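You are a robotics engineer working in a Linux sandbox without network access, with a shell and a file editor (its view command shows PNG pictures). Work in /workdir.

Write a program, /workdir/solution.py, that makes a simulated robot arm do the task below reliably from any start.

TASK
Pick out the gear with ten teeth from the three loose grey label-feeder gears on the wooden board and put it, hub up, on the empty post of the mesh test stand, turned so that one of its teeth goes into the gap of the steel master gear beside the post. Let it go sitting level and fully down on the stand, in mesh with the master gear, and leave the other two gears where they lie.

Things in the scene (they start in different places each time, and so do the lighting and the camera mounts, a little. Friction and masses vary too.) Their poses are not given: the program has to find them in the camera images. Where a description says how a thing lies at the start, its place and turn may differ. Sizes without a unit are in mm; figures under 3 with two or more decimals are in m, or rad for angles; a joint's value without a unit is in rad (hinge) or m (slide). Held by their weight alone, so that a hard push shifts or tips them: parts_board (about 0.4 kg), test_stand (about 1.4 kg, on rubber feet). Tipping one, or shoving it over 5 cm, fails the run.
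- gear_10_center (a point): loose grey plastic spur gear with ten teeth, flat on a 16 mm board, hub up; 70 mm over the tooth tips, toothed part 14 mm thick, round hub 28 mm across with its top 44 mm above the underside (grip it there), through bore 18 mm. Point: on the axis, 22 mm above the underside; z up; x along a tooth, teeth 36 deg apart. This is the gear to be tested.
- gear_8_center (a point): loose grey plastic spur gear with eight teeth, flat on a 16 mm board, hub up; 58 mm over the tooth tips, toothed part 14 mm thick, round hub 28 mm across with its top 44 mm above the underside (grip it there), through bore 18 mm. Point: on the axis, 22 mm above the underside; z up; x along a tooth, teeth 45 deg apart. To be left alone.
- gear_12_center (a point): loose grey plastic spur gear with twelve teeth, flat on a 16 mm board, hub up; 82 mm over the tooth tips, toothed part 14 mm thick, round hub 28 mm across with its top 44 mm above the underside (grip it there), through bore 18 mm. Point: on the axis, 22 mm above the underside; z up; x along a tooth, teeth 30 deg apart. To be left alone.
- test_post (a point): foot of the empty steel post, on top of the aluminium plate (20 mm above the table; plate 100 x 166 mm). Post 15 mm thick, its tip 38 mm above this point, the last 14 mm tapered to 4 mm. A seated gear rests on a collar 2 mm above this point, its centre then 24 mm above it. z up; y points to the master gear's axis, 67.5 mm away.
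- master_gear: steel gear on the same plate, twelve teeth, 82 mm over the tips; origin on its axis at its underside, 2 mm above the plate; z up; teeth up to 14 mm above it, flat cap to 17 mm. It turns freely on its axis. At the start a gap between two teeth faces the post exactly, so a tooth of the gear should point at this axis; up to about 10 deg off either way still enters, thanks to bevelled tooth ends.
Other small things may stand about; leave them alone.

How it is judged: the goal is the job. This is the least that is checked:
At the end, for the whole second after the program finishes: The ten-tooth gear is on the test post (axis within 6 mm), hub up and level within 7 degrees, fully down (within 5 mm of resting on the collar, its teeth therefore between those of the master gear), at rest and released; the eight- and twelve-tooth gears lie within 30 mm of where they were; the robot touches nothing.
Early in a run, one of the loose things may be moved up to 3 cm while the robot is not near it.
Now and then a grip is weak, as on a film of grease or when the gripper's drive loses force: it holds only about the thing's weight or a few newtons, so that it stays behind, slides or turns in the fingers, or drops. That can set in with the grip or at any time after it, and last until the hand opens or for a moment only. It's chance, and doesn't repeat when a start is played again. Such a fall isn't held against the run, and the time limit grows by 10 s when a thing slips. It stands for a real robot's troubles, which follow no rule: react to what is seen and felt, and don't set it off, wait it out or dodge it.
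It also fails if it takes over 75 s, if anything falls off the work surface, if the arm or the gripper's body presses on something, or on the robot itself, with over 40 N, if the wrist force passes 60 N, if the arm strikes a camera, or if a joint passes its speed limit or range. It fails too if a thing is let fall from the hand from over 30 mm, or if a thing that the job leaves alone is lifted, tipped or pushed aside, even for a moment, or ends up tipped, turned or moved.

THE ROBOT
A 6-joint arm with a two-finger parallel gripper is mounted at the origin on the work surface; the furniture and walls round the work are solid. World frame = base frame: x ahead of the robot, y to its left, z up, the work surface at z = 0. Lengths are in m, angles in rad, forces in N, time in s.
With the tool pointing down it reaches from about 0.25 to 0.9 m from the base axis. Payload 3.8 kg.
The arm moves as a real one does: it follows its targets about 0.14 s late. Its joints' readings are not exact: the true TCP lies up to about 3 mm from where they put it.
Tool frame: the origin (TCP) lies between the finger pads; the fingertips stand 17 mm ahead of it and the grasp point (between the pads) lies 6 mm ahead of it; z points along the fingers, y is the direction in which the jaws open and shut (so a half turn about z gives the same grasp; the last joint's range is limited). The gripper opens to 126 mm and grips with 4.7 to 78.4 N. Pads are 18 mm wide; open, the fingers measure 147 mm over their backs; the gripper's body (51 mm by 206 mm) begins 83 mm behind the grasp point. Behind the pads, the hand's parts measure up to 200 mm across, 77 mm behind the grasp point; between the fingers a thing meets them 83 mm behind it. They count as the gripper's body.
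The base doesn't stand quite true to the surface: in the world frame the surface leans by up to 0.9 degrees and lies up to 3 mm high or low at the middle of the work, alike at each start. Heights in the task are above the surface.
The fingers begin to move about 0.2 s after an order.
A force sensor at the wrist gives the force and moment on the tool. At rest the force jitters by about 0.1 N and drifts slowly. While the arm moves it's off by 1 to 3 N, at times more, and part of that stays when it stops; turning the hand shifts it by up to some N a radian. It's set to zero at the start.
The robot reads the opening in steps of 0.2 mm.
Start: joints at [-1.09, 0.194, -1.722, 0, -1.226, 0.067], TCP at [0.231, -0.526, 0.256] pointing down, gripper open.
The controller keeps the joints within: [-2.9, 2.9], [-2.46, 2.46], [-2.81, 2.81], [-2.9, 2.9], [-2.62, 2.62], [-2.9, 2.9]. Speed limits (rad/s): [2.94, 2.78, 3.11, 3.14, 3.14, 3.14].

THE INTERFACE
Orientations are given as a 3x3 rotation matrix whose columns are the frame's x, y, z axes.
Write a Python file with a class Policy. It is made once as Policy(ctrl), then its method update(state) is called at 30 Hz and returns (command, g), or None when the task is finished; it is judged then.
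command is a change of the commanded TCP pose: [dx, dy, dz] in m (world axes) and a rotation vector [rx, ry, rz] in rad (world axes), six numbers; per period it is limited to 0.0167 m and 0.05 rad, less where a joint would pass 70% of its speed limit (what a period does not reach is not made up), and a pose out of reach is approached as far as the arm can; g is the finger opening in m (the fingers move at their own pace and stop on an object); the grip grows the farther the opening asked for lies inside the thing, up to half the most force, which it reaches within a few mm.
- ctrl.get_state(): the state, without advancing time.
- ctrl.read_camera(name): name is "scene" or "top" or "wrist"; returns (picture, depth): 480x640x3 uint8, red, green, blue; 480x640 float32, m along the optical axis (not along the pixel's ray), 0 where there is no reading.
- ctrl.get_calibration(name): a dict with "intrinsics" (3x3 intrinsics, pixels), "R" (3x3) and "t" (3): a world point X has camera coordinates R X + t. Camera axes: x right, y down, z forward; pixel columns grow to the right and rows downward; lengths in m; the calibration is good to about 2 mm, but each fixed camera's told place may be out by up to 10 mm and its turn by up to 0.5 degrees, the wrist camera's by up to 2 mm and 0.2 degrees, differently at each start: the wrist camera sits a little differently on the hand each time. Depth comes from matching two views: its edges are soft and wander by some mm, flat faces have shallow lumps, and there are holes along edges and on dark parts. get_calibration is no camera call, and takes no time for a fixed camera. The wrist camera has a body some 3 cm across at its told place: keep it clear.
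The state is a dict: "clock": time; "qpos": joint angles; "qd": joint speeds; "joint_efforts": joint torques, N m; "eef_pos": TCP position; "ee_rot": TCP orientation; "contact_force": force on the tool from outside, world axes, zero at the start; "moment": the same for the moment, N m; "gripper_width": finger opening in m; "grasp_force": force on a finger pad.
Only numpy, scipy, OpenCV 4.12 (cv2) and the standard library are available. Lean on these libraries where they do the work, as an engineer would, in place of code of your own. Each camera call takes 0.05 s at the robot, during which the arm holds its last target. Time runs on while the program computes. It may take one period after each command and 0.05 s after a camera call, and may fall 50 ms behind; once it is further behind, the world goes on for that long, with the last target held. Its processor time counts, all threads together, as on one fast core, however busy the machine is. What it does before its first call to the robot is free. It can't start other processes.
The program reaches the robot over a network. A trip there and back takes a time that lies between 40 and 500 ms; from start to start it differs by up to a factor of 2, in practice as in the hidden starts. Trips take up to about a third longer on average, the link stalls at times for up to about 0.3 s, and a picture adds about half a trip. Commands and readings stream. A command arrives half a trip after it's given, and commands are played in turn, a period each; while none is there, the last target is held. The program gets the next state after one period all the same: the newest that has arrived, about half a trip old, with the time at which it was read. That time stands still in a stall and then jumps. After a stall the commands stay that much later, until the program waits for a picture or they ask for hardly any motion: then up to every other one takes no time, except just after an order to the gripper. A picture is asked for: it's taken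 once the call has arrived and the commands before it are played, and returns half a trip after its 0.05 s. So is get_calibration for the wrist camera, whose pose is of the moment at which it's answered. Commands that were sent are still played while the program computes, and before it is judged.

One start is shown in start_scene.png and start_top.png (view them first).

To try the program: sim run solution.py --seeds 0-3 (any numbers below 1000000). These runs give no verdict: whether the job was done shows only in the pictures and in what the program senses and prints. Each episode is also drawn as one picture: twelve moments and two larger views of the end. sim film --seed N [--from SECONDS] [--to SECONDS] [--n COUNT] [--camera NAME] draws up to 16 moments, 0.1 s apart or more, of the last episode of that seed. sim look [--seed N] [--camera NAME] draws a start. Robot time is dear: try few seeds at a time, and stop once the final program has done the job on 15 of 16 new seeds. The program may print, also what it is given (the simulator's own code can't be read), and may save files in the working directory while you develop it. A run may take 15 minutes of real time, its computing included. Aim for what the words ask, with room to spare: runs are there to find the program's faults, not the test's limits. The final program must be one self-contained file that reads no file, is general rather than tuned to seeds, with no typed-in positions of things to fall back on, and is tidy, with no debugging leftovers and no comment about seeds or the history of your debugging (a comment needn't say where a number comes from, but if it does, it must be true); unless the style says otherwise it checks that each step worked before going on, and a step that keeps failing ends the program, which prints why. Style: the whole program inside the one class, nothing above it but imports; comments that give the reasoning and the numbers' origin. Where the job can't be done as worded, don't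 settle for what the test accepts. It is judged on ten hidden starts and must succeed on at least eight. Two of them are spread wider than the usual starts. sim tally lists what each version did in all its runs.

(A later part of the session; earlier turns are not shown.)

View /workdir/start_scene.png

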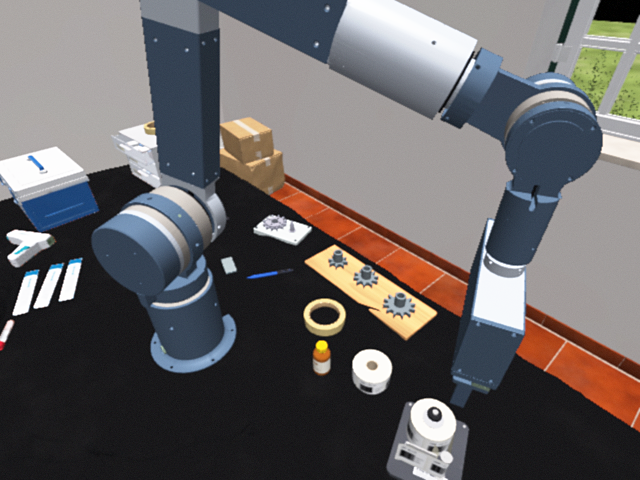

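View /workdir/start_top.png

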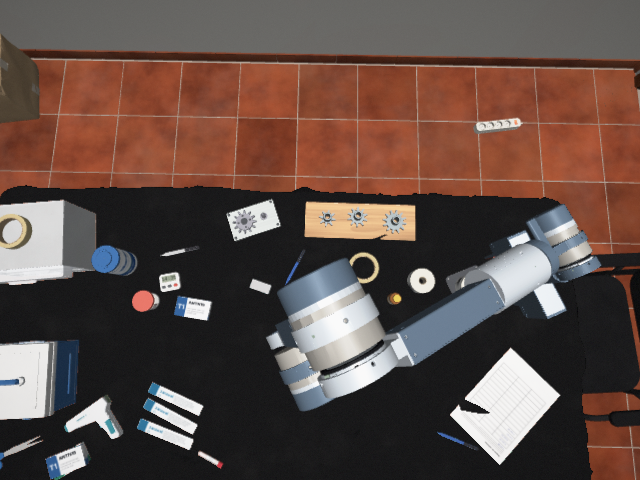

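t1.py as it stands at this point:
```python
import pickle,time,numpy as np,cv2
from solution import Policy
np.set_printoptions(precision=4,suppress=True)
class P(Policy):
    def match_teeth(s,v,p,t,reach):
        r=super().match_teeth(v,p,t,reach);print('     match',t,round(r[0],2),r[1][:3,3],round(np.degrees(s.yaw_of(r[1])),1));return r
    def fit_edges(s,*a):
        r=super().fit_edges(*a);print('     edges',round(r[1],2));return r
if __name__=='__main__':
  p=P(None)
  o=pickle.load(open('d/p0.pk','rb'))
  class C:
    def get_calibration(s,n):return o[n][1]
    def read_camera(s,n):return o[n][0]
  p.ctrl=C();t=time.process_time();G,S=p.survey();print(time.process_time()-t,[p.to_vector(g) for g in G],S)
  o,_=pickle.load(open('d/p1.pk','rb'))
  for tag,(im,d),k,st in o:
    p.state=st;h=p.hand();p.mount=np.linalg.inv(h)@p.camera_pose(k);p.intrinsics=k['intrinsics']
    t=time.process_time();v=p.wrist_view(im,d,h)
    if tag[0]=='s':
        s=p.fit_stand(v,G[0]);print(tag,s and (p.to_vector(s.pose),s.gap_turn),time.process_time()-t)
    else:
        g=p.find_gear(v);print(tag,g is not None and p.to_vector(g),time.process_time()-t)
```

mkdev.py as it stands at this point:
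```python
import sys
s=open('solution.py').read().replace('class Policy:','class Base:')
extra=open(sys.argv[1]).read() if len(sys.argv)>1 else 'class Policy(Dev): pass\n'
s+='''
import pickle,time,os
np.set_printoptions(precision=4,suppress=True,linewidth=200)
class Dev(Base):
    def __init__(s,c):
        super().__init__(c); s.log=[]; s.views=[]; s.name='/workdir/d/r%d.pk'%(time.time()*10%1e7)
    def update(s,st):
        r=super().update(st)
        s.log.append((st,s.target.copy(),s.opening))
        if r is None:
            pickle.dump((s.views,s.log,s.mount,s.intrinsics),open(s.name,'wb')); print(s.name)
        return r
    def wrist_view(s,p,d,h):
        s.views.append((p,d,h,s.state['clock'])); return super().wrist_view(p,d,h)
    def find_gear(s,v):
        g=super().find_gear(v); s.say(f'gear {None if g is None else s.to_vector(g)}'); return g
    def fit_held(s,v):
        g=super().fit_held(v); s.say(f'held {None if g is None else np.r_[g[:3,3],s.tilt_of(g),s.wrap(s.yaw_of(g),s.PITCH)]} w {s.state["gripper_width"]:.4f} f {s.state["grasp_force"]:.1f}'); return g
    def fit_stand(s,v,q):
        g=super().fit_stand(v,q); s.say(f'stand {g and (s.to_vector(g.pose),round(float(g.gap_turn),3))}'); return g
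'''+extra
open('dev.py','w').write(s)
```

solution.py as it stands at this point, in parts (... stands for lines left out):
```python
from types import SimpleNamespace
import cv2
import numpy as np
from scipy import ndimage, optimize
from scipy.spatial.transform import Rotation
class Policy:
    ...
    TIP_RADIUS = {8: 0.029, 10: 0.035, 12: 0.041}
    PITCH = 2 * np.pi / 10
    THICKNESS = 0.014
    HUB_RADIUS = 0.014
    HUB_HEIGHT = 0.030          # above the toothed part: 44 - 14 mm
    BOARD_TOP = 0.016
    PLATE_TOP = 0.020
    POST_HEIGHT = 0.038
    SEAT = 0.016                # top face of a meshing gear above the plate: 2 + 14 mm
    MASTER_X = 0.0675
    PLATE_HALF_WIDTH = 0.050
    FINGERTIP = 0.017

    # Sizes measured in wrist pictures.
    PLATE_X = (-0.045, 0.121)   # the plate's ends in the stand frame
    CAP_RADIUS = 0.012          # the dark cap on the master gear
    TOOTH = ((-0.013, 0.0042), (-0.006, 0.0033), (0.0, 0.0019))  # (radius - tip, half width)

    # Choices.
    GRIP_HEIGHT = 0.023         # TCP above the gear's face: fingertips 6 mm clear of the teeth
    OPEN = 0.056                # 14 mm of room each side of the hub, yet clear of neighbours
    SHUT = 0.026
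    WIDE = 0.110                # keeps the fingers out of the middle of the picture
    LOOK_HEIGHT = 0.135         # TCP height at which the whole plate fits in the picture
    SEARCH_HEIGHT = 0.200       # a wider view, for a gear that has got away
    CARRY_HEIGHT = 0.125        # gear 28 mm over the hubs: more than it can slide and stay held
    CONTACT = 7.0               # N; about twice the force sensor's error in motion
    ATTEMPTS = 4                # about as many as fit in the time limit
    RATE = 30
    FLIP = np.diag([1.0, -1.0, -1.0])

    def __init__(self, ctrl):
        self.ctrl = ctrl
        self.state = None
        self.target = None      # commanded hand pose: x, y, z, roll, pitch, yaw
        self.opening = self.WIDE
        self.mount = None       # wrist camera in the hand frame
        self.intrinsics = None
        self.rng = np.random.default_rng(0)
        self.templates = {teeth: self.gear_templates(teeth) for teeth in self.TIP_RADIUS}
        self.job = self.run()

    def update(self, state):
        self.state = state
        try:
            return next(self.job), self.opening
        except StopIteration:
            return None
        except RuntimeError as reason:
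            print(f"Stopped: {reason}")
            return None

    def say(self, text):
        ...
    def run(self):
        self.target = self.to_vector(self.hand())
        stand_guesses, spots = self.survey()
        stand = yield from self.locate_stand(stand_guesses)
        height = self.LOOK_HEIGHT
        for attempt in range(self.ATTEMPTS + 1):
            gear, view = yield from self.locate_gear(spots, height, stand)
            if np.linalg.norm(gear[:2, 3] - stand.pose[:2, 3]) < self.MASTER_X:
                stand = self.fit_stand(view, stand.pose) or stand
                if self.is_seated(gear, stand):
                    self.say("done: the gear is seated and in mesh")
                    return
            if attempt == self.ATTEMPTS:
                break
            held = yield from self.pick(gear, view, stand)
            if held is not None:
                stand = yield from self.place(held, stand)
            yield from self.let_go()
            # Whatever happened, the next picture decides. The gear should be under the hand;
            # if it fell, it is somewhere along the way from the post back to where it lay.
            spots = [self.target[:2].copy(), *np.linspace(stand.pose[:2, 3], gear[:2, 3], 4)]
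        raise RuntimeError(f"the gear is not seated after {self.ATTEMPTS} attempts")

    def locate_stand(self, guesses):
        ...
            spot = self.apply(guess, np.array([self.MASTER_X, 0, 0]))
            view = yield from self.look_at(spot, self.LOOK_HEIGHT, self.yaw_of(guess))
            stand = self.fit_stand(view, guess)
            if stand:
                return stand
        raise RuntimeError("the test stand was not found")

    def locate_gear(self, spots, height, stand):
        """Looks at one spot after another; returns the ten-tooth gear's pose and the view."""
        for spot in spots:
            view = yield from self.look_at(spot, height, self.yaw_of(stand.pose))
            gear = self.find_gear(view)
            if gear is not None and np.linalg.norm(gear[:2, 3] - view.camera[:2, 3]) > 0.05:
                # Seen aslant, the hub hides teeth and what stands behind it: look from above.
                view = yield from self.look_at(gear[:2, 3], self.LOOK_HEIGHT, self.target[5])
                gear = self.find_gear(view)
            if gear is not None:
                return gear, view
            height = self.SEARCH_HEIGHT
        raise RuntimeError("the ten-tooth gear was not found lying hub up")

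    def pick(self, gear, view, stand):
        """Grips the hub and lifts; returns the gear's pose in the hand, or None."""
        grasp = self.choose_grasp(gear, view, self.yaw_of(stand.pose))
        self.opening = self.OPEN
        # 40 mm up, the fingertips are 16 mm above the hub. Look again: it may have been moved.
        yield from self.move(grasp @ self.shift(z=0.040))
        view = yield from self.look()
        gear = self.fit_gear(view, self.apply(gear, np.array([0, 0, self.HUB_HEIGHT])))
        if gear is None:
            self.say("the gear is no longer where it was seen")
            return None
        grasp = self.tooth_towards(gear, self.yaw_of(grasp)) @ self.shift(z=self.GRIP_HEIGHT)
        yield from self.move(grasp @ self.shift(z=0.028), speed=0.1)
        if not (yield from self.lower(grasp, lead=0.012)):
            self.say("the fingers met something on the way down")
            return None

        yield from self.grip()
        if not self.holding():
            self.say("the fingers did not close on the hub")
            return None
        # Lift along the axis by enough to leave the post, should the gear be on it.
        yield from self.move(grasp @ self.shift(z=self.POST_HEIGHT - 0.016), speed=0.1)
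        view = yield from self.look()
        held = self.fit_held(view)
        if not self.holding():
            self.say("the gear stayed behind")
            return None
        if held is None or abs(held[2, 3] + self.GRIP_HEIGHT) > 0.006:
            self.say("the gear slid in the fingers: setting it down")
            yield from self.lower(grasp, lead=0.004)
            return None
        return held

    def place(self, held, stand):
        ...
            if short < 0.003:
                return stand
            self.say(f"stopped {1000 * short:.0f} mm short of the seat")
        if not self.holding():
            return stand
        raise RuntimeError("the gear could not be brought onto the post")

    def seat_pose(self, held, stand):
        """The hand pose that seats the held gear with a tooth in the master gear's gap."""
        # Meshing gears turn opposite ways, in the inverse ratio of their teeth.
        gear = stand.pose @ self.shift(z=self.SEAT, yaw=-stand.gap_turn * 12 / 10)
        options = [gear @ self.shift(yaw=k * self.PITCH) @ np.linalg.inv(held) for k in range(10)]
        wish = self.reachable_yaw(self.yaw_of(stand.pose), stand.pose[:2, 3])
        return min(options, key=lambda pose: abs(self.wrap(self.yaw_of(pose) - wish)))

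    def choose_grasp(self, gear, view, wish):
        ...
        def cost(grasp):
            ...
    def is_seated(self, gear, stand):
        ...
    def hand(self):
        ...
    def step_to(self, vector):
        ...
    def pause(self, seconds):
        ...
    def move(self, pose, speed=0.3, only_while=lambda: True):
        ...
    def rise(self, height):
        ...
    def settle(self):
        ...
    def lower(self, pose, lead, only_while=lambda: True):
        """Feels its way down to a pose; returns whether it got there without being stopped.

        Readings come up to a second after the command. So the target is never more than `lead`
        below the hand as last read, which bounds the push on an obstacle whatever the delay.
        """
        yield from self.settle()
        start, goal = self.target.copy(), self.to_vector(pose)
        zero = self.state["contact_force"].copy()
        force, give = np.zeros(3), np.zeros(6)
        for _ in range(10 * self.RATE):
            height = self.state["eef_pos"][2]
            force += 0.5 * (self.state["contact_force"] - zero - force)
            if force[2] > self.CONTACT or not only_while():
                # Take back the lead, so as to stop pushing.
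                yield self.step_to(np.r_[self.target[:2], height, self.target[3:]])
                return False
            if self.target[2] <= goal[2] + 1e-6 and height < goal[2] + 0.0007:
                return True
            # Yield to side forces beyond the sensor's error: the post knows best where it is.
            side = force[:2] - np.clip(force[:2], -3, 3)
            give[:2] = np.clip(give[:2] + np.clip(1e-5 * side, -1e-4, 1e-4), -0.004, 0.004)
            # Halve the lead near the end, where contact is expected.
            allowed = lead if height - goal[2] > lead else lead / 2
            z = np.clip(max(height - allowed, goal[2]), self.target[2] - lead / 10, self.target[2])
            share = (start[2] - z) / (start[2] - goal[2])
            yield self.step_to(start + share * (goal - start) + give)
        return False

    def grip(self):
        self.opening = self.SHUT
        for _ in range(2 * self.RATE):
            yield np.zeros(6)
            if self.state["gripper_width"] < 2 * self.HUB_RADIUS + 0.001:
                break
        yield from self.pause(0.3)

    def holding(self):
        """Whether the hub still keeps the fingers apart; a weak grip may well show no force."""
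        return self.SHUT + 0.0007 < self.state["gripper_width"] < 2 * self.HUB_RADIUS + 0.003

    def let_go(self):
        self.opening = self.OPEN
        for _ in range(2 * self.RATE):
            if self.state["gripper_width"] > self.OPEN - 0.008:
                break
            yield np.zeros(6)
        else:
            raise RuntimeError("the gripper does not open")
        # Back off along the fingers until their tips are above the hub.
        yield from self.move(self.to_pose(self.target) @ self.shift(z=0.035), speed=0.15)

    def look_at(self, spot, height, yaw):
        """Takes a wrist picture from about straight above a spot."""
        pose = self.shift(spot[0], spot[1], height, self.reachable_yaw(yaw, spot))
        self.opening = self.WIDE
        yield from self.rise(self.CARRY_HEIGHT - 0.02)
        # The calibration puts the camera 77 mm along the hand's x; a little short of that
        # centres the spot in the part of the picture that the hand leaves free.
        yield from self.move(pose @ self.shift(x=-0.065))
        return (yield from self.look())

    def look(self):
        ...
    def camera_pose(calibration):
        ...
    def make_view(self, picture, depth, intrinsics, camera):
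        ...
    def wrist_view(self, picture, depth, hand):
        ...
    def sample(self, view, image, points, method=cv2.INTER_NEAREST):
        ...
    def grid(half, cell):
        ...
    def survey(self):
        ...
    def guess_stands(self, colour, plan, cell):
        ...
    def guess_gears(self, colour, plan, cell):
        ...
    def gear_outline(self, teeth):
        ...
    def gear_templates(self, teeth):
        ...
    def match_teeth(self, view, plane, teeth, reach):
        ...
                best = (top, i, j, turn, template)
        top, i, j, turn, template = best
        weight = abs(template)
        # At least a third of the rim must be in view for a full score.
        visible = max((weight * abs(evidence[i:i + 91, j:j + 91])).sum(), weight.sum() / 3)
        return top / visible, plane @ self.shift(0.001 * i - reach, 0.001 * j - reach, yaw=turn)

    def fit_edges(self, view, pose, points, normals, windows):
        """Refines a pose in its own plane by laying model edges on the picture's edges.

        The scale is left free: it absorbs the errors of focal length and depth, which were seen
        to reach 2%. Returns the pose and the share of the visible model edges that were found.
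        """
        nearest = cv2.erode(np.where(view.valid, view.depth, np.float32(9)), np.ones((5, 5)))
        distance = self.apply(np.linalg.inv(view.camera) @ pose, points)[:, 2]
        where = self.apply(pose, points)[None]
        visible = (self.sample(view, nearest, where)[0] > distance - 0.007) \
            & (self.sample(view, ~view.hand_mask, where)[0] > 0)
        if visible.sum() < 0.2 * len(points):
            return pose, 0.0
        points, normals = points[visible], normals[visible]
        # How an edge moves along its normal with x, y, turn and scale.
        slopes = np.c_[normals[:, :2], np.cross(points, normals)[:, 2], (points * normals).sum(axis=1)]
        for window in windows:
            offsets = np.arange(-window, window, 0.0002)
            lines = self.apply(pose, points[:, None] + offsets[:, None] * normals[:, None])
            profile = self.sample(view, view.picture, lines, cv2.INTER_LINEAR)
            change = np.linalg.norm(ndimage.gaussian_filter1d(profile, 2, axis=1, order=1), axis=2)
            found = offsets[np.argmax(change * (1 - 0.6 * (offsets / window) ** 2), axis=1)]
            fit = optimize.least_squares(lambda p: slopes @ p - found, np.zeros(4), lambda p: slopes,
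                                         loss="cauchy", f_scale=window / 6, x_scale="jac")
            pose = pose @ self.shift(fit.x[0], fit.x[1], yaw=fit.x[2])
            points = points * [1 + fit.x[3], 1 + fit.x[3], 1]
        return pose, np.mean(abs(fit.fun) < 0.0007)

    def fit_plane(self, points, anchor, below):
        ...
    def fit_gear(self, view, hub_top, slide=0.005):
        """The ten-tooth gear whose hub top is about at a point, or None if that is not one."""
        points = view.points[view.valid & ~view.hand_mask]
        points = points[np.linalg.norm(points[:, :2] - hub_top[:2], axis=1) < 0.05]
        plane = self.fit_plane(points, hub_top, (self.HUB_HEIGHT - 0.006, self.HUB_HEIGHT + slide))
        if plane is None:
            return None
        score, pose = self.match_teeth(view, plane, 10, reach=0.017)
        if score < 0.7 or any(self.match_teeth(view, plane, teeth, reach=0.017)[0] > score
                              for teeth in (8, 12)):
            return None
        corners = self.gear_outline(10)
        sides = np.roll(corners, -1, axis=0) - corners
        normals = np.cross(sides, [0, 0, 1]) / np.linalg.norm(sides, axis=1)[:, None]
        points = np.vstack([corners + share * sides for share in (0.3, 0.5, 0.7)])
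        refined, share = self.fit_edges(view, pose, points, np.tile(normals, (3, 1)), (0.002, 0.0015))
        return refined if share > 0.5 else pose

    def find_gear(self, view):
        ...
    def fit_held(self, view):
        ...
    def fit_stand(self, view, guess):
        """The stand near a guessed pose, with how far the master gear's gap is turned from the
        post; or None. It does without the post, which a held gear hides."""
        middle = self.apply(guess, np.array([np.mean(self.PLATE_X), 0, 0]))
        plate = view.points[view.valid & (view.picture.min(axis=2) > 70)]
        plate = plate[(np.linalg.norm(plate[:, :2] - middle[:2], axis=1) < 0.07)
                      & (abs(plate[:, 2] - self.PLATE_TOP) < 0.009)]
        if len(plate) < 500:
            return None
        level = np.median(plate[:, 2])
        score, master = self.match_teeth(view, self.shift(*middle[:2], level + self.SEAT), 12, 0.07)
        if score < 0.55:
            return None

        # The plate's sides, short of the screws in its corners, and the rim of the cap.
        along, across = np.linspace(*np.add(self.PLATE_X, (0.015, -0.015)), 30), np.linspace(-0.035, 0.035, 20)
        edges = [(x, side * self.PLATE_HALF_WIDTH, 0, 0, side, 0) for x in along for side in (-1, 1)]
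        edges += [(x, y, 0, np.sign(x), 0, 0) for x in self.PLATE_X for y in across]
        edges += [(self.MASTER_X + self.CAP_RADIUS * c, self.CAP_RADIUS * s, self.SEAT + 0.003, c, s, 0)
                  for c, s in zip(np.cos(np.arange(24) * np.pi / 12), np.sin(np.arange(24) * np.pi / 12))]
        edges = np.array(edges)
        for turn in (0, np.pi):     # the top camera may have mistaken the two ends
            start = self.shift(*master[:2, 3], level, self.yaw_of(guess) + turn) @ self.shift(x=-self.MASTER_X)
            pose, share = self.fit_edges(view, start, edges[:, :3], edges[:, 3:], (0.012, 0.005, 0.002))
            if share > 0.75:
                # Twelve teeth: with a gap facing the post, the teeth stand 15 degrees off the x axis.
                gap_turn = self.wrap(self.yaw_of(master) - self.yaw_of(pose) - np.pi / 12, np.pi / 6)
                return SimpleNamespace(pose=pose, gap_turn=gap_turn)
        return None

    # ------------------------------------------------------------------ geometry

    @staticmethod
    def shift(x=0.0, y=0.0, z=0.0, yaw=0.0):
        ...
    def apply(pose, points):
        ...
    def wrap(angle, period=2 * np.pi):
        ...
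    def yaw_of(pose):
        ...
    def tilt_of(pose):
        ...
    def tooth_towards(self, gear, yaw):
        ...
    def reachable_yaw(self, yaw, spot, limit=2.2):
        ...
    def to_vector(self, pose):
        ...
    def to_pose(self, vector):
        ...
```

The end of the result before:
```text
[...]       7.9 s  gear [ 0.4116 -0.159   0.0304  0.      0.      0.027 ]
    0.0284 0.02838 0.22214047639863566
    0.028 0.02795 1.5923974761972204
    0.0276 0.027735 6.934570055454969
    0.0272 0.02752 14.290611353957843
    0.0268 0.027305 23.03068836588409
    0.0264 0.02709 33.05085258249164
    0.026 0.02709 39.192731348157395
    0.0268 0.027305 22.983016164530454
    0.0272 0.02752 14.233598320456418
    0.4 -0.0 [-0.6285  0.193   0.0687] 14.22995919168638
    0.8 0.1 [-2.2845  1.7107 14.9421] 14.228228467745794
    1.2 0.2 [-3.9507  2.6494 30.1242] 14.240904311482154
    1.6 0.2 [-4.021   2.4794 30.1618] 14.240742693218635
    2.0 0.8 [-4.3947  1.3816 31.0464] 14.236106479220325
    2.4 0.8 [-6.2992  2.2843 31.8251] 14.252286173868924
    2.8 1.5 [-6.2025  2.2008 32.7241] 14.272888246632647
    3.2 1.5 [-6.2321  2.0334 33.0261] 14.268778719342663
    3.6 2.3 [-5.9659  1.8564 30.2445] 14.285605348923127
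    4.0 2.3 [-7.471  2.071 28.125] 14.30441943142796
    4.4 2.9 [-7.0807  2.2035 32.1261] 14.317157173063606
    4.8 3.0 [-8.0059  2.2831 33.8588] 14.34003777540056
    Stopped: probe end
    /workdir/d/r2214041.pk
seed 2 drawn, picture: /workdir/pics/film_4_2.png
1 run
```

```bash
cd /workdir; python3 - <<'E'
s=open('solution.py').read()
def rep(a,b):
    global s
    assert s.count(a)==1,a
    s=s.replace(a,b)
def between(a,b,new):
    global s
    i=s.index(a);j=s.index(b,i);s=s[:i]+new+s[j:]
rep("    SHUT = 0.026\n","")
rep('''    CONTACT = 7.0 ''','''    GRIP_FORCE = 14.0           # N; in a trial the hub then slid at 31 N, sparing the wrist in a jam
    CONTACT = 7.0 ''')
rep('''        self.intrinsics = None
''','''        self.intrinsics = None
        self.last_felt = None   # where the gear was last seen lying or felt in the fingers
''')
rep('''        self.state = state
        try:''','''        self.state = state
        if self.touching():
            self.last_felt = state["eef_pos"][:2].copy()
        try:''')
rep('''        height = self.LOOK_HEIGHT
        for attempt''','''        for attempt''')
rep("self.locate_gear(spots, height, stand)","self.locate_gear(spots, stand)")
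rep('''            held = yield from self.pick(''','''            self.last_felt = gear[:2, 3]
            held = yield from self.pick(''')
between("            # Whatever happened,","        raise RuntimeError(f\"the gear is not seated",'''            # Whatever happened, the next picture decides. The gear should be where it was last
            # felt; if it fell and rolled, try along the way from the post back to where it lay.
            spots = [self.last_felt, *np.linspace(stand.pose[:2, 3], gear[:2, 3], 3)]
''')
rep('''    def locate_gear(self, spots, height, stand):
        """Looks at one spot after another; returns the ten-tooth gear's pose and the view."""
''','''    def locate_gear(self, spots, stand):
        """Looks at one spot after another; returns the ten-tooth gear's pose and the view."""
        height = self.LOOK_HEIGHT
''')
between("        yield from self.grip()\n","    def seat_pose",'''        if not (yield from self.grip()):
            self.say("no firm grip on the hub")
            return None

        # Check the hold at 28 mm: the fingers are clear of a gear left behind, yet a fall is short.
        yield from self.move(grasp @ self.shift(z=0.028), speed=0.1)
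        held = self.fit_held((yield from self.look()))
        if held is None and not self.touching():
            self.say("the gear stayed behind")
            return None
        if held is None or abs(held[2, 3] + self.GRIP_HEIGHT) > 0.006 or not self.firm():
            self.say("the gear is not held well: setting it down")
            yield from self.lower(grasp, lead=0.005, only_while=self.touching)
            return None
        return held

    def place(self, held, stand):
        """Carries the gear to the post and lowers it; returns the stand as last seen.

        On return the hand may open: the gear is either down or gone from the fingers.
        """
        clear = self.shift(z=self.POST_HEIGHT + 0.014)  # the underside 16 mm above the post's tip
        hover = clear @ self.seat_pose(held, stand)
        above = hover.copy()
        above[2, 3] = max(self.CARRY_HEIGHT, hover[2, 3])
        yield from self.rise(above[2, 3])
        yield from self.move(above, speed=0.25, only_while=self.touching)

        for _ in range(5):
            yield from self.move(hover, speed=0.1, only_while=self.touching)
            view = yield from self.look()
            seen_held, seen_stand = self.fit_held(view), self.fit_stand(view, stand.pose)
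            if seen_held is None and not self.touching():
                self.say("the gear fell from the fingers")
                return stand
            if seen_held is None or seen_stand is None:
                self.say("gear and stand are not both in view")
                continue
            held, stand = seen_held, seen_stand
            seat = self.seat_pose(held, stand)
            hover = clear @ seat
            # A large correction means that something has moved: measure again after making it.
            if np.linalg.norm(hover[:3, 3] - view.hand[:3, 3]) > 0.005:
                continue

            yield from self.move(self.shift(z=-0.010) @ hover, speed=0.1)
            # Aim half a mm past the seat, about the error of the depth readings. With this
            # lead a jammed gear cannot slide up as far as the fingertips.
            yield from self.lower(self.shift(z=-0.0005) @ seat, lead=0.006, only_while=self.touching)
            short = self.state["eef_pos"][2] - seat[2, 3]
            if short < 0.003:
                return stand
            # Either it is jammed, or it has slid down in the fingers and so is home early.
            self.say(f"stopped {1000 * short:.0f} mm short of the seat")
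            view = yield from self.look()
            seen_held = self.fit_held(view)
            if seen_held is not None and self.is_seated(view.hand @ seen_held, stand):
                return stand
        raise RuntimeError("the gear could not be brought onto the post")

''')
rep("for _ in range(10 * self.RATE)","for _ in range(15 * self.RATE)")
rep('''            # Halve the lead near the end, where contact is expected.
            allowed = lead if height - goal[2] > lead else lead / 2
''','')
rep("max(height - allowed, goal[2]), self.target[2] - lead / 10","max(height - lead, goal[2]), self.target[2] - lead / 10")
between("    def grip(self):","    def let_go",'''    def grip(self):
        """Closes on the hub with about GRIP_FORCE; returns whether the grip is firm."""
        # In a trial the force reached 14 N at 0.8 mm inside the hub and grew by about 20 N a mm.
        self.opening = 2 * self.HUB_RADIUS - 0.0008
        ordered = self.state["clock"]
        while self.state["gripper_width"] > 2 * self.HUB_RADIUS + 0.001:
            if self.state["clock"] > ordered + 2.5:
                return False
            yield np.zeros(6)
        yield from self.pause(0.25)
        for _ in range(2):
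            excess = self.state["grasp_force"] - self.GRIP_FORCE
            if abs(excess) < 4:
                break
            self.opening += excess / 20000
            yield from self.pause(1.0)      # the longest round trip and the fingers' delay
        return self.firm()

    def firm(self):
        return self.state["grasp_force"] > self.GRIP_FORCE / 2

    def touching(self):
        """Whether the pads feel anything: empty they read zero, in a weak grip very little."""
        return self.state["grasp_force"] > 0.02

''')
rep("yield from self.rise(self.CARRY_HEIGHT - 0.02)","yield from self.rise(self.CARRY_HEIGHT)")
open('solution.py','w').write(s)
E
python3 mkdev.py; sim run dev.py --seeds 2-5
```

```text
seed 2: ran (29.92 s, 0.58 s of it while the program computed)
  peaks (forces smoothed over 0.04 s; joint_speed as a share of its limit): {'wrist_N': 3.86, 'joint_speed': 0.3}
  printed:
      4.6 s  stand (array([0.4129, 0.279 , 0.0166, 0.    , 0.    , 1.3663]), 0.013)
      7.9 s  gear [ 0.4116 -0.159   0.0304  0.      0.      0.027 ]
     15.0 s  held [-0.0005 -0.0002 -0.0229  0.0007 -0.0038] w 0.0275 f 14.3
     19.5 s  held [-0.0005 -0.0004 -0.0229  0.0016  0.0002] w 0.0275 f 14.3
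     19.5 s  stand (array([0.4127, 0.2782, 0.0166, 0.    , 0.    , 1.3647]), 0.014)
     28.4 s  gear [0.414  0.2784 0.033  0.     0.     0.0856]
     28.4 s  stand (array([0.4139, 0.2782, 0.0173, 0.    , 0.    , 1.3638]), 0.015)
     28.4 s  gear 0.3 mm off the post's axis, -0.3 mm above the seat, tooth -1.2 deg off the line to the master gear
     28.4 s  done: the gear is seated and in mesh
    /workdir/d/r2214969.pk
seed 3: ran (28.63 s, 0.58 s of it while the program computed)
  peaks (forces smoothed over 0.04 s; joint_speed as a share of its limit): {'wrist_N': 4.67, 'joint_speed': 0.25}
  printed:
      4.7 s  stand (array([0.4103, 0.1683, 0.0201, 0.    , 0.    , 1.9072]), -0.005)
      7.8 s  gear [ 0.4253 -0.1705  0.0335  0.      0.      0.0094]
     14.9 s  held [-0.0007  0.0002 -0.0229  0.001  -0.0082] w 0.0275 f 13.7
     18.7 s  held [-0.0008 -0.0002 -0.0229  0.0006  0.0089] w 0.0275 f 13.7
     18.7 s  stand (array([0.4109, 0.1675, 0.02  , 0.    , 0.    , 1.9051]), -0.003)
     27.1 s  gear [0.4114 0.167  0.0364 0.     0.     0.0156]
     27.1 s  stand (array([0.412 , 0.167 , 0.0205, 0.    , 0.    , 1.9058]), -0.003)
     27.1 s  gear 0.6 mm off the post's axis, -0.1 mm above the seat, tooth -0.3 deg off the line to the master gear
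     27.1 s  done: the gear is seated and in mesh
    /workdir/d/r2214970.pk
seed 4: ran (33.78 s, 0.59 s of it while the program computed)
  peaks (forces smoothed over 0.04 s; joint_speed as a share of its limit): {'wrist_N': 2.48, 'joint_speed': 0.27}
  printed:
      5.0 s  stand (array([0.4662, 0.1712, 0.0179, 0.    , 0.    , 1.3572]), -0.013)
      8.3 s  gear [ 0.4318 -0.1175  0.0302  0.      0.      0.321 ]
     17.7 s  held [-0.0002 -0.0004 -0.0234  0.002   0.0011] w 0.0282 f 13.2
     21.8 s  held [ 0.0013 -0.001  -0.0233  0.0013  0.0388] w 0.0282 f 13.2
     21.8 s  stand (array([0.4669, 0.1702, 0.0177, 0.    , 0.    , 1.3551]), -0.011)
     32.2 s  gear [0.4652 0.1692 0.0334 0.     0.     0.0696]
     32.2 s  stand (array([0.4665, 0.1698, 0.0177, 0.    , 0.    , 1.3551]), -0.011)
     32.2 s  gear 1.4 mm off the post's axis, -0.3 mm above the seat, tooth -1.7 deg off the line to the master gear
     32.2 s  done: the gear is seated and in mesh
    /workdir/d/r2214968.pk
seed 5: ran (35.77 s, 0.68 s of it while the program computed)
  peaks (forces smoothed over 0.04 s; joint_speed as a share of its limit): {'wrist_N': 14.53, 'joint_speed': 0.42}
  printed:
      5.2 s  stand (array([0.4418, 0.2253, 0.0175, 0.    , 0.    , 1.5768]), 0.011)
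      8.2 s  gear [0.4194 0.0609 0.0285 0.     0.     0.0067]
     18.3 s  held [-0.0001 -0.0008 -0.023   0.0014 -0.0006] w 0.0282 f 13.2
     21.9 s  held [-0.     -0.0008 -0.023   0.0011  0.0011] w 0.0282 f 13.2
     21.9 s  stand (array([0.4154, 0.2368, 0.0169, 0.    , 0.    , 1.5764]), 0.012)
     23.9 s  held [ 0.0001 -0.0008 -0.023   0.0011  0.0026] w 0.0282 f 13.2
     23.9 s  stand (array([0.4157, 0.2369, 0.0172, 0.    , 0.    , 1.5776]), 0.011)
     34.1 s  gear [0.4167 0.2362 0.0332 0.     0.     0.3072]
     34.1 s  stand (array([0.4166, 0.236 , 0.0174, 0.    , 0.    , 1.5769]), 0.011)
     34.1 s  gear 0.2 mm off the post's axis, -0.3 mm above the seat, tooth -0.8 deg off the line to the master gear
     34.1 s  done: the gear is seated and in mesh
    /workdir/d/r2214968.pk
seed 2 drawn, picture: /workdir/pics/film_8_2.png
seed 3 drawn, picture: /workdir/pics/film_8_3.png
seed 4 drawn, picture: /workdir/pics/film_8_4.png
seed 5 drawn, picture: /workdir/pics/film_8_5.png
4 run
```

```bash
cd /workdir; sed -i "s/'\/workdir\/d\/r%d.pk'%(time.time()\*10%1e7)/'\/workdir\/d\/r%s.pk'%os.urandom(3).hex()/" mkdev.py; cat > t2.py <<'E'
import pickle,glob,numpy as np,cv2,sys
from solution import Policy
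np.set_printoptions(precision=2,suppress=True)
class P(Policy):
    def match_teeth(s,v,p,t,reach):
        r=super().match_teeth(v,p,t,reach)
        if t==10:s.m=r
        return r
    def fit_edges(s,*a,**k):
        r=super().fit_edges(*a,**k);s.e=r[1];return r
p=P(None);T=[]
for f in sorted(glob.glob('d/r*.pk')):
    V,L,p.mount,p.intrinsics=pickle.load(open(f,'rb'))
    for im,d,h,t in V:
        st=min(L,key=lambda l:abs(l[0]['clock']-t))[0]
        if st['grasp_force']<1:continue
        v=p.wrist_view(im,d,h);g=p.fit_held(v)
        if g is None: print(f,t,None);continue
        c=np.linalg.inv(h)@p.m[1]
        print(f,'%.1f'%t,g[:3,3]*1e3,'%.1f'%np.degrees(p.wrap(p.yaw_of(g),p.PITCH)),'| depth',c[:2,3]*1e3,'%.1f %.2f %.2f'%(np.degrees(p.wrap(p.yaw_of(c),p.PITCH)),p.m[0],p.e))
        cells=p.apply(h@g,p.grid(.045,.0002))
        I=np.uint8(p.sample(v,v.picture,cells,cv2.INTER_LINEAR))[...,::-1].copy()
        I[p.sample(v,v.hand_mask,cells)>0,1]+=30
        cv2.polylines(I,[np.int32(p.gear_outline(10)[:,1::-1]*5000+225)],True,(0,0,255),1);T.append(I)
T=T[:12]
while len(T)%4:T.append(T[0]*0)
cv2.imwrite('m.png',np.vstack([np.hstack(T[i:i+4]) for i in range(0,len(T),4)]))
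E
python3 t2.py
```

View /workdir/m.png

```text
d/r2213501.pk 15.2 [  0.66   0.53 -23.08] 2.1 | depth [0.57 0.82] 1.0 0.95 0.76
d/r2213501.pk 18.6 [ -0.36   0.65 -23.15] 1.4 | depth [-0.14  1.38] 0.1 0.96 0.83
d/r2214968.pk 18.3 [ -0.06  -0.78 -23.02] -0.0 | depth [ 1.23 -0.62] -0.4 0.95 1.00
d/r2214968.pk 21.9 [ -0.03  -0.8  -23.04] 0.1 | depth [ 1.01 -0.02] -0.8 0.94 0.96
d/r2214968.pk 23.9 [  0.1   -0.84 -23.01] 0.1 | depth [0.98 0.03] -0.7 0.96 0.96
d/r2214969.pk 15.0 [ -0.46  -0.24 -22.93] -0.2 | depth [0.02 0.02] 0.5 0.96 0.98
d/r2214969.pk 19.5 [ -0.5   -0.36 -22.92] 0.0 | depth [ 0.04 -0.01] -0.8 0.97 0.93
d/r2214970.pk 14.9 [ -0.67   0.26 -22.91] -0.5 | depth [-0.01  0.03] -0.6 0.96 0.84
d/r2214970.pk 18.7 [ -0.84  -0.22 -22.92] 0.5 | depth [ 0.02 -0.01] 0.3 0.95 0.93
```

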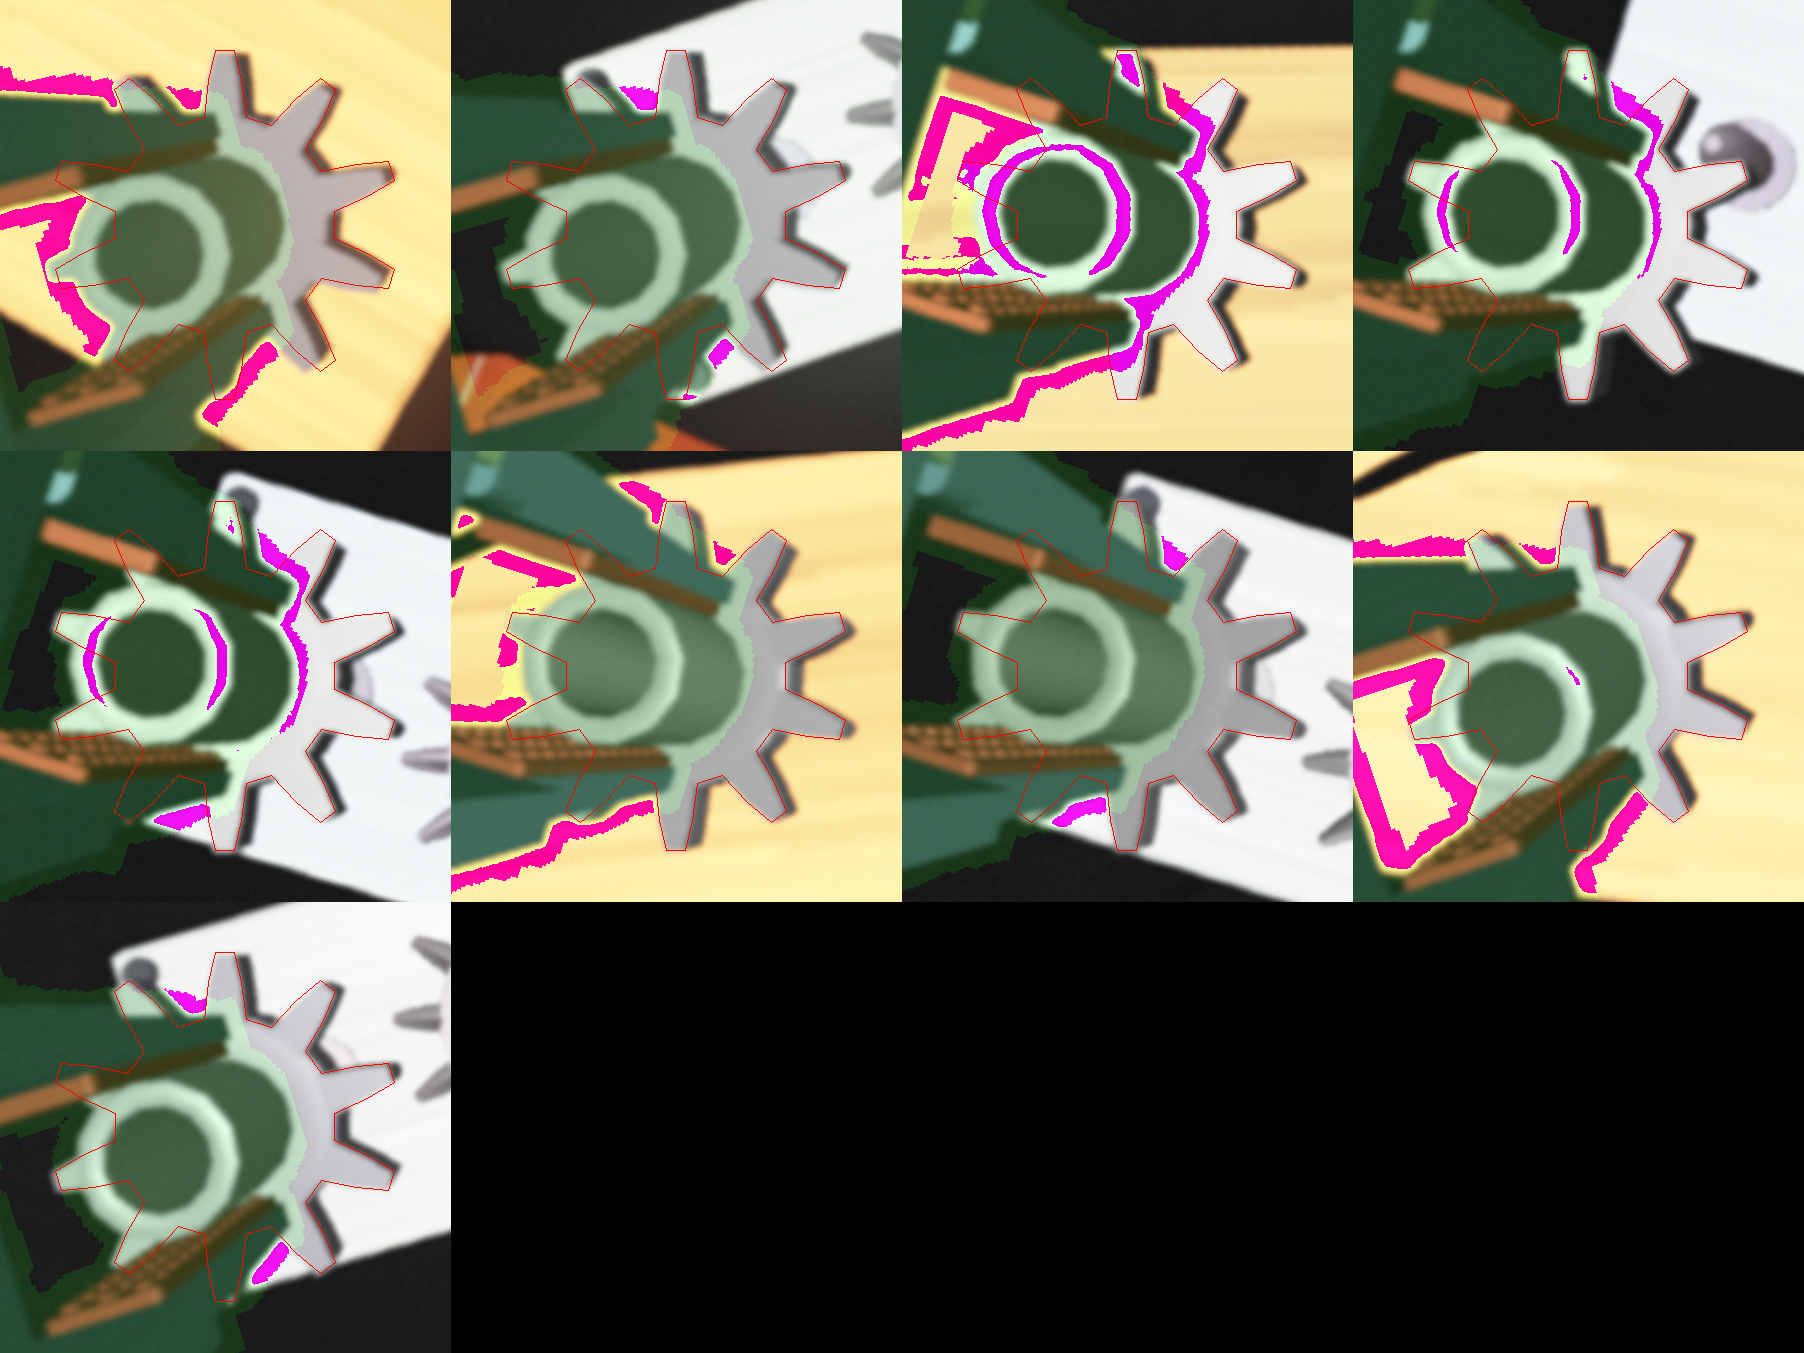

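```bash
cd /workdir; cat > ed.py <<'E'
s=open('solution.py').read()
def rep(a,b):
    global s
    assert s.count(a)==1,a
    s=s.replace(a,b)
def between(a,b,new):
    global s
    i=s.index(a);j=s.index(b,i);s=s[:i]+new+s[j:]
def save(): open('solution.py','w').write(s)
E
python3 - <<'E'
from ed import *
rep("def fit_edges(self, view, pose, points, normals, windows):","def fit_edges(self, view, pose, points, normals, darkens, windows):")
rep('''        The scale is left free:''','''        `darkens` marks the edges where the picture must get darker along the normal.
        The scale is left free:''')
rep("points, normals = points[visible], normals[visible]","points, normals, darkens = points[visible], normals[visible], darkens[visible]")
rep('''            change = np.linalg.norm(ndimage.gaussian_filter1d(profile, 2, axis=1, order=1), axis=2)
''','''            slope = ndimage.gaussian_filter1d(profile, 2, axis=1, order=1)
            change = np.where(darkens[:, None], -slope.sum(axis=2), np.linalg.norm(slope, axis=2))
''')
rep('''        refined, share = self.fit_edges(view, pose, points, np.tile(normals, (3, 1)), (0.002, 0.0015))
''','''        normals = np.tile(normals, (3, 1))
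        # A side wall that faces the camera shows as a dark band; the edge wanted is its upper one.
        sight = (np.linalg.inv(pose) @ view.camera)[:3, 3] - points
        wall_shows = self.THICKNESS * (normals * sight).sum(axis=1) / sight[:, 2] > 0.0008
        refined, share = self.fit_edges(view, pose, points, normals, wall_shows, (0.0025, 0.0015))
''')
between("        # The plate's sides, short","            if share > 0.75",'''        # The plate's sides, short of the screws in its corners, and the rim of the cap.
        along = np.linspace(self.PLATE_X[0] + 0.015, self.PLATE_X[1] - 0.015, 30)
        across = np.linspace(-0.035, 0.035, 20)
        around = np.exp(2j * np.pi * np.arange(24) / 24)
        edges = [(x, side * self.PLATE_HALF_WIDTH, 0, 0, side, 0) for x in along for side in (-1, 1)]
        edges += [(x, y, 0, np.sign(x), 0, 0) for x in self.PLATE_X for y in across]
        edges += [(self.MASTER_X + self.CAP_RADIUS * c, self.CAP_RADIUS * s, self.CAP_TOP, c, s, 0)
                  for c, s in zip(around.real, around.imag)]
        points, normals = np.hsplit(np.array(edges), 2)
        # The top camera may have mistaken the two ends, or the stand may have been turned since.
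        for turn in (0, np.pi, 0.25, -0.25, 0.5, -0.5):
            start = self.shift(*master[:2, 3], level, self.yaw_of(guess) + turn)
            pose, share = self.fit_edges(view, start @ self.shift(x=-self.MASTER_X), points, normals,
                                         points[:, 2] == 0, (0.012, 0.005, 0.002))
''')
rep('''    MASTER_X =''','''    CAP_TOP = 0.019             # the master gear's cap above the plate: 2 + 17 mm
    MASTER_X =''')
save()
E
python3 t2.py; python3 t1.py | grep -v match | cut -c1-120
cat > x2.py <<'E'
class Policy(Dev):
    # injected fault: hand opens for a moment part-way through the first carry
    FRAC=None
    def update(s,st):
        r=super().update(st)
        if r is None: return r
        if not hasattr(s,'n'): s.n=0; s.frac=np.random.default_rng(os.urandom(2)[0]).uniform(.15,.95)
        if s.n==0 and hasattr(s,'a'):
            f=np.linalg.norm(s.target[:2]-s.a)/np.linalg.norm(s.b-s.a)
            if f>s.frac: s.n=1; s.say(f'INJECT at {s.target[:3]} frac {f:.2f}')
        if 0<s.n<12:
            s.n+=1; return r[0],.031
        return r
    def place(s,h,st):
        s.a=s.target[:2].copy(); s.b=st.pose[:2,3]
        return super().place(h,st)
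E
python3 mkdev.py x2.py; sim run dev.py --seeds 6-9
```

```text
d/r2213501.pk 15.2 [ -0.82   1.17 -23.08] -0.4 | depth [0.57 0.82] 1.0 0.95 1.00
d/r2213501.pk 18.6 [ -0.92   1.24 -23.15] -0.5 | depth [-0.14  1.38] 0.1 0.96 0.98
d/r2214968.pk 18.3 [ -0.08  -0.81 -23.02] 0.1 | depth [ 1.23 -0.62] -0.4 0.95 1.00
d/r2214968.pk 21.9 [ -0.08  -0.89 -23.04] 0.1 | depth [ 1.01 -0.02] -0.8 0.94 1.00
d/r2214968.pk 23.9 [  0.04  -0.88 -23.01] 0.1 | depth [0.98 0.03] -0.7 0.96 0.99
d/r2214969.pk 15.0 [ -0.54  -0.32 -22.93] -0.2 | depth [0.02 0.02] 0.5 0.96 0.98
d/r2214969.pk 19.5 [ -0.61  -0.31 -22.92] -0.2 | depth [ 0.04 -0.01] -0.8 0.97 0.97
d/r2214970.pk 14.9 [ -0.9   -0.13 -22.91] 0.1 | depth [-0.01  0.03] -0.6 0.96 1.00
d/r2214970.pk 18.7 [ -0.93  -0.24 -22.92] 0.3 | depth [ 0.02 -0.01] 0.3 0.95 0.99
0.12714634699999994 [array([0.4204, 0.1669, 0.02  , 0.    , 0.    , 2.2689]), array([ 0.2214, -0.3466,  0.02  ,  0.    ,
     edges 0.92
b [ 0.4406 -0.0514  0.0333  0.      0.      0.3114] 0.26385093599999987
     edges 0.89
g1 [ 0.4399 -0.0502  0.0325  0.      0.      0.3143] 0.27206594900000014
     edges 0.98
g2 [ 0.4408 -0.0502  0.0326  0.      0.      0.3145] 0.27304080799999997
     edges 0.97
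g3 [ 0.4388 -0.053   0.0319  0.      0.      0.3121] 0.2707938780000001
     edges 1.0
s1 (array([0.4506, 0.1493, 0.0214, 0.    , 0.    , 2.3101]), np.float64(0.011193511264908584)) 0.14474872100000002
     edges 1.0
s2 (array([0.4496, 0.1492, 0.0202, 0.    , 0.    , 2.308 ]), np.float64(0.013306123620084376)) 0.1296654300000002
     edges 1.0
s3 (array([0.4495, 0.148 , 0.0205, 0.    , 0.    , 2.3077]), np.float64(0.013599225934010695)) 0.034815644000000034
     edges 1.0
s4 (array([0.4518, 0.1491, 0.0207, 0.    , 0.    , 2.3103]), np.float64(0.010998613477991304)) 0.0357673949999997
seed 6: ran (33.04 s, 0.82 s of it while the program computed)
  peaks (forces smoothed over 0.04 s; joint_speed as a share of its limit): {'wrist_N': 2.11, 'joint_speed': 0.32}
  printed:
      5.0 s  stand (array([0.462 , 0.1865, 0.0194, 0.    , 0.    , 1.6774]), 0.016)
      8.5 s  gear [ 0.4378 -0.2296  0.0328  0.      0.      0.2013]
     16.5 s  held [-0.0007 -0.001  -0.0227  0.0006 -0.0074] w 0.0275 f 13.1
     18.4 s  INJECT at [0.4516 0.0237 0.125 ] frac 0.61
     20.5 s  held None w 0.0273 f 0.0
     20.5 s  stand (array([0.4623, 0.1859, 0.0194, 0.    , 0.    , 1.6773]), 0.016)
     20.5 s  the gear fell from the fingers
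     24.3 s  gear None
     26.5 s  gear None
     29.0 s  gear None
     31.3 s  gear None
    Stopped: the ten-tooth gear was not found lying hub up
    /workdir/d/re79340.pk
seed 7: ran (31.92 s, 0.6 s of it while the program computed)
  peaks (forces smoothed over 0.04 s; joint_speed as a share of its limit): {'wrist_N': 2.05, 'joint_speed': 0.29}
  printed:
      5.0 s  stand (array([0.4266, 0.3136, 0.0172, 0.    , 0.    , 1.514 ]), 0.004)
      8.1 s  gear [ 0.4247 -0.0378  0.0305  0.      0.      0.1845]
     17.4 s  held [ 0.0004  0.0005 -0.0231  0.0029 -0.0023] w 0.0267 f 16.7
     18.6 s  INJECT at [0.4246 0.0442 0.125 ] frac 0.23
     20.3 s  held None w 0.0262 f 0.0
     20.3 s  stand None
     20.3 s  the gear fell from the fingers
     23.7 s  gear None
     26.1 s  gear None
     28.2 s  gear None
     30.4 s  gear None
    Stopped: the ten-tooth gear was not found lying hub up
    /workdir/d/r670fab.pk
seed 8: ran (35.84 s, 0.63 s of it while the program computed)
  peaks (forces smoothed over 0.04 s; joint_speed as a share of its limit): {'wrist_N': 2.12, 'joint_speed': 0.25}
  printed:
      5.6 s  stand (array([0.4221, 0.1493, 0.0197, 0.    , 0.    , 2.1318]), 0.015)
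      9.1 s  gear [ 0.4077 -0.1285  0.0316  0.      0.      0.3033]
     19.1 s  held [-0.0006  0.0004 -0.0228  0.0002 -0.0018] w 0.0282 f 13.2
     20.4 s  INJECT at [0.4145 0.0034 0.125 ] frac 0.47
     23.1 s  held None w 0.0277 f 0.0
     23.1 s  stand (array([0.4224, 0.1497, 0.0196, 0.    , 0.    , 2.1304]), 0.016)
     23.1 s  the gear fell from the fingers
     27.1 s  gear None
     29.5 s  gear None
     31.8 s  gear None
     34.2 s  gear None
    Stopped: the ten-tooth gear was not found lying hub up
    /workdir/d/r1fcdb4.pk
seed 9: ran (32.76 s, 0.84 s of it while the program computed)
  peaks (forces smoothed over 0.04 s; joint_speed as a share of its limit): {'wrist_N': 2.61, 'joint_speed': 0.28}
  printed:
      4.9 s  stand (array([0.4412, 0.2117, 0.0175, 0.    , 0.    , 2.1209]), -0.009)
      8.3 s  gear [ 0.4533 -0.2031  0.0305  0.      0.      0.3273]
     17.5 s  held [-0.0004 -0.0013 -0.0227  0.0005  0.0013] w 0.0267 f 17.0
     19.5 s  INJECT at [0.4441 0.0785 0.125 ] frac 0.68
     21.3 s  held None w 0.0262 f 0.0
     21.3 s  stand (array([0.4408, 0.2116, 0.0176, 0.    , 0.    , 2.1208]), -0.009)
     21.3 s  the gear fell from the fingers
     24.5 s  gear None
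     26.6 s  gear None
     28.9 s  gear None
     31.1 s  gear None
    Stopped: the ten-tooth gear was not found lying hub up
    /workdir/d/r204e6b.pk
seed 6 drawn, picture: /workdir/pics/film_12_6.png
seed 7 drawn, picture: /workdir/pics/film_12_7.png
seed 8 drawn, picture: /workdir/pics/film_12_8.png
seed 9 drawn, picture: /workdir/pics/film_12_9.png
4 run
```

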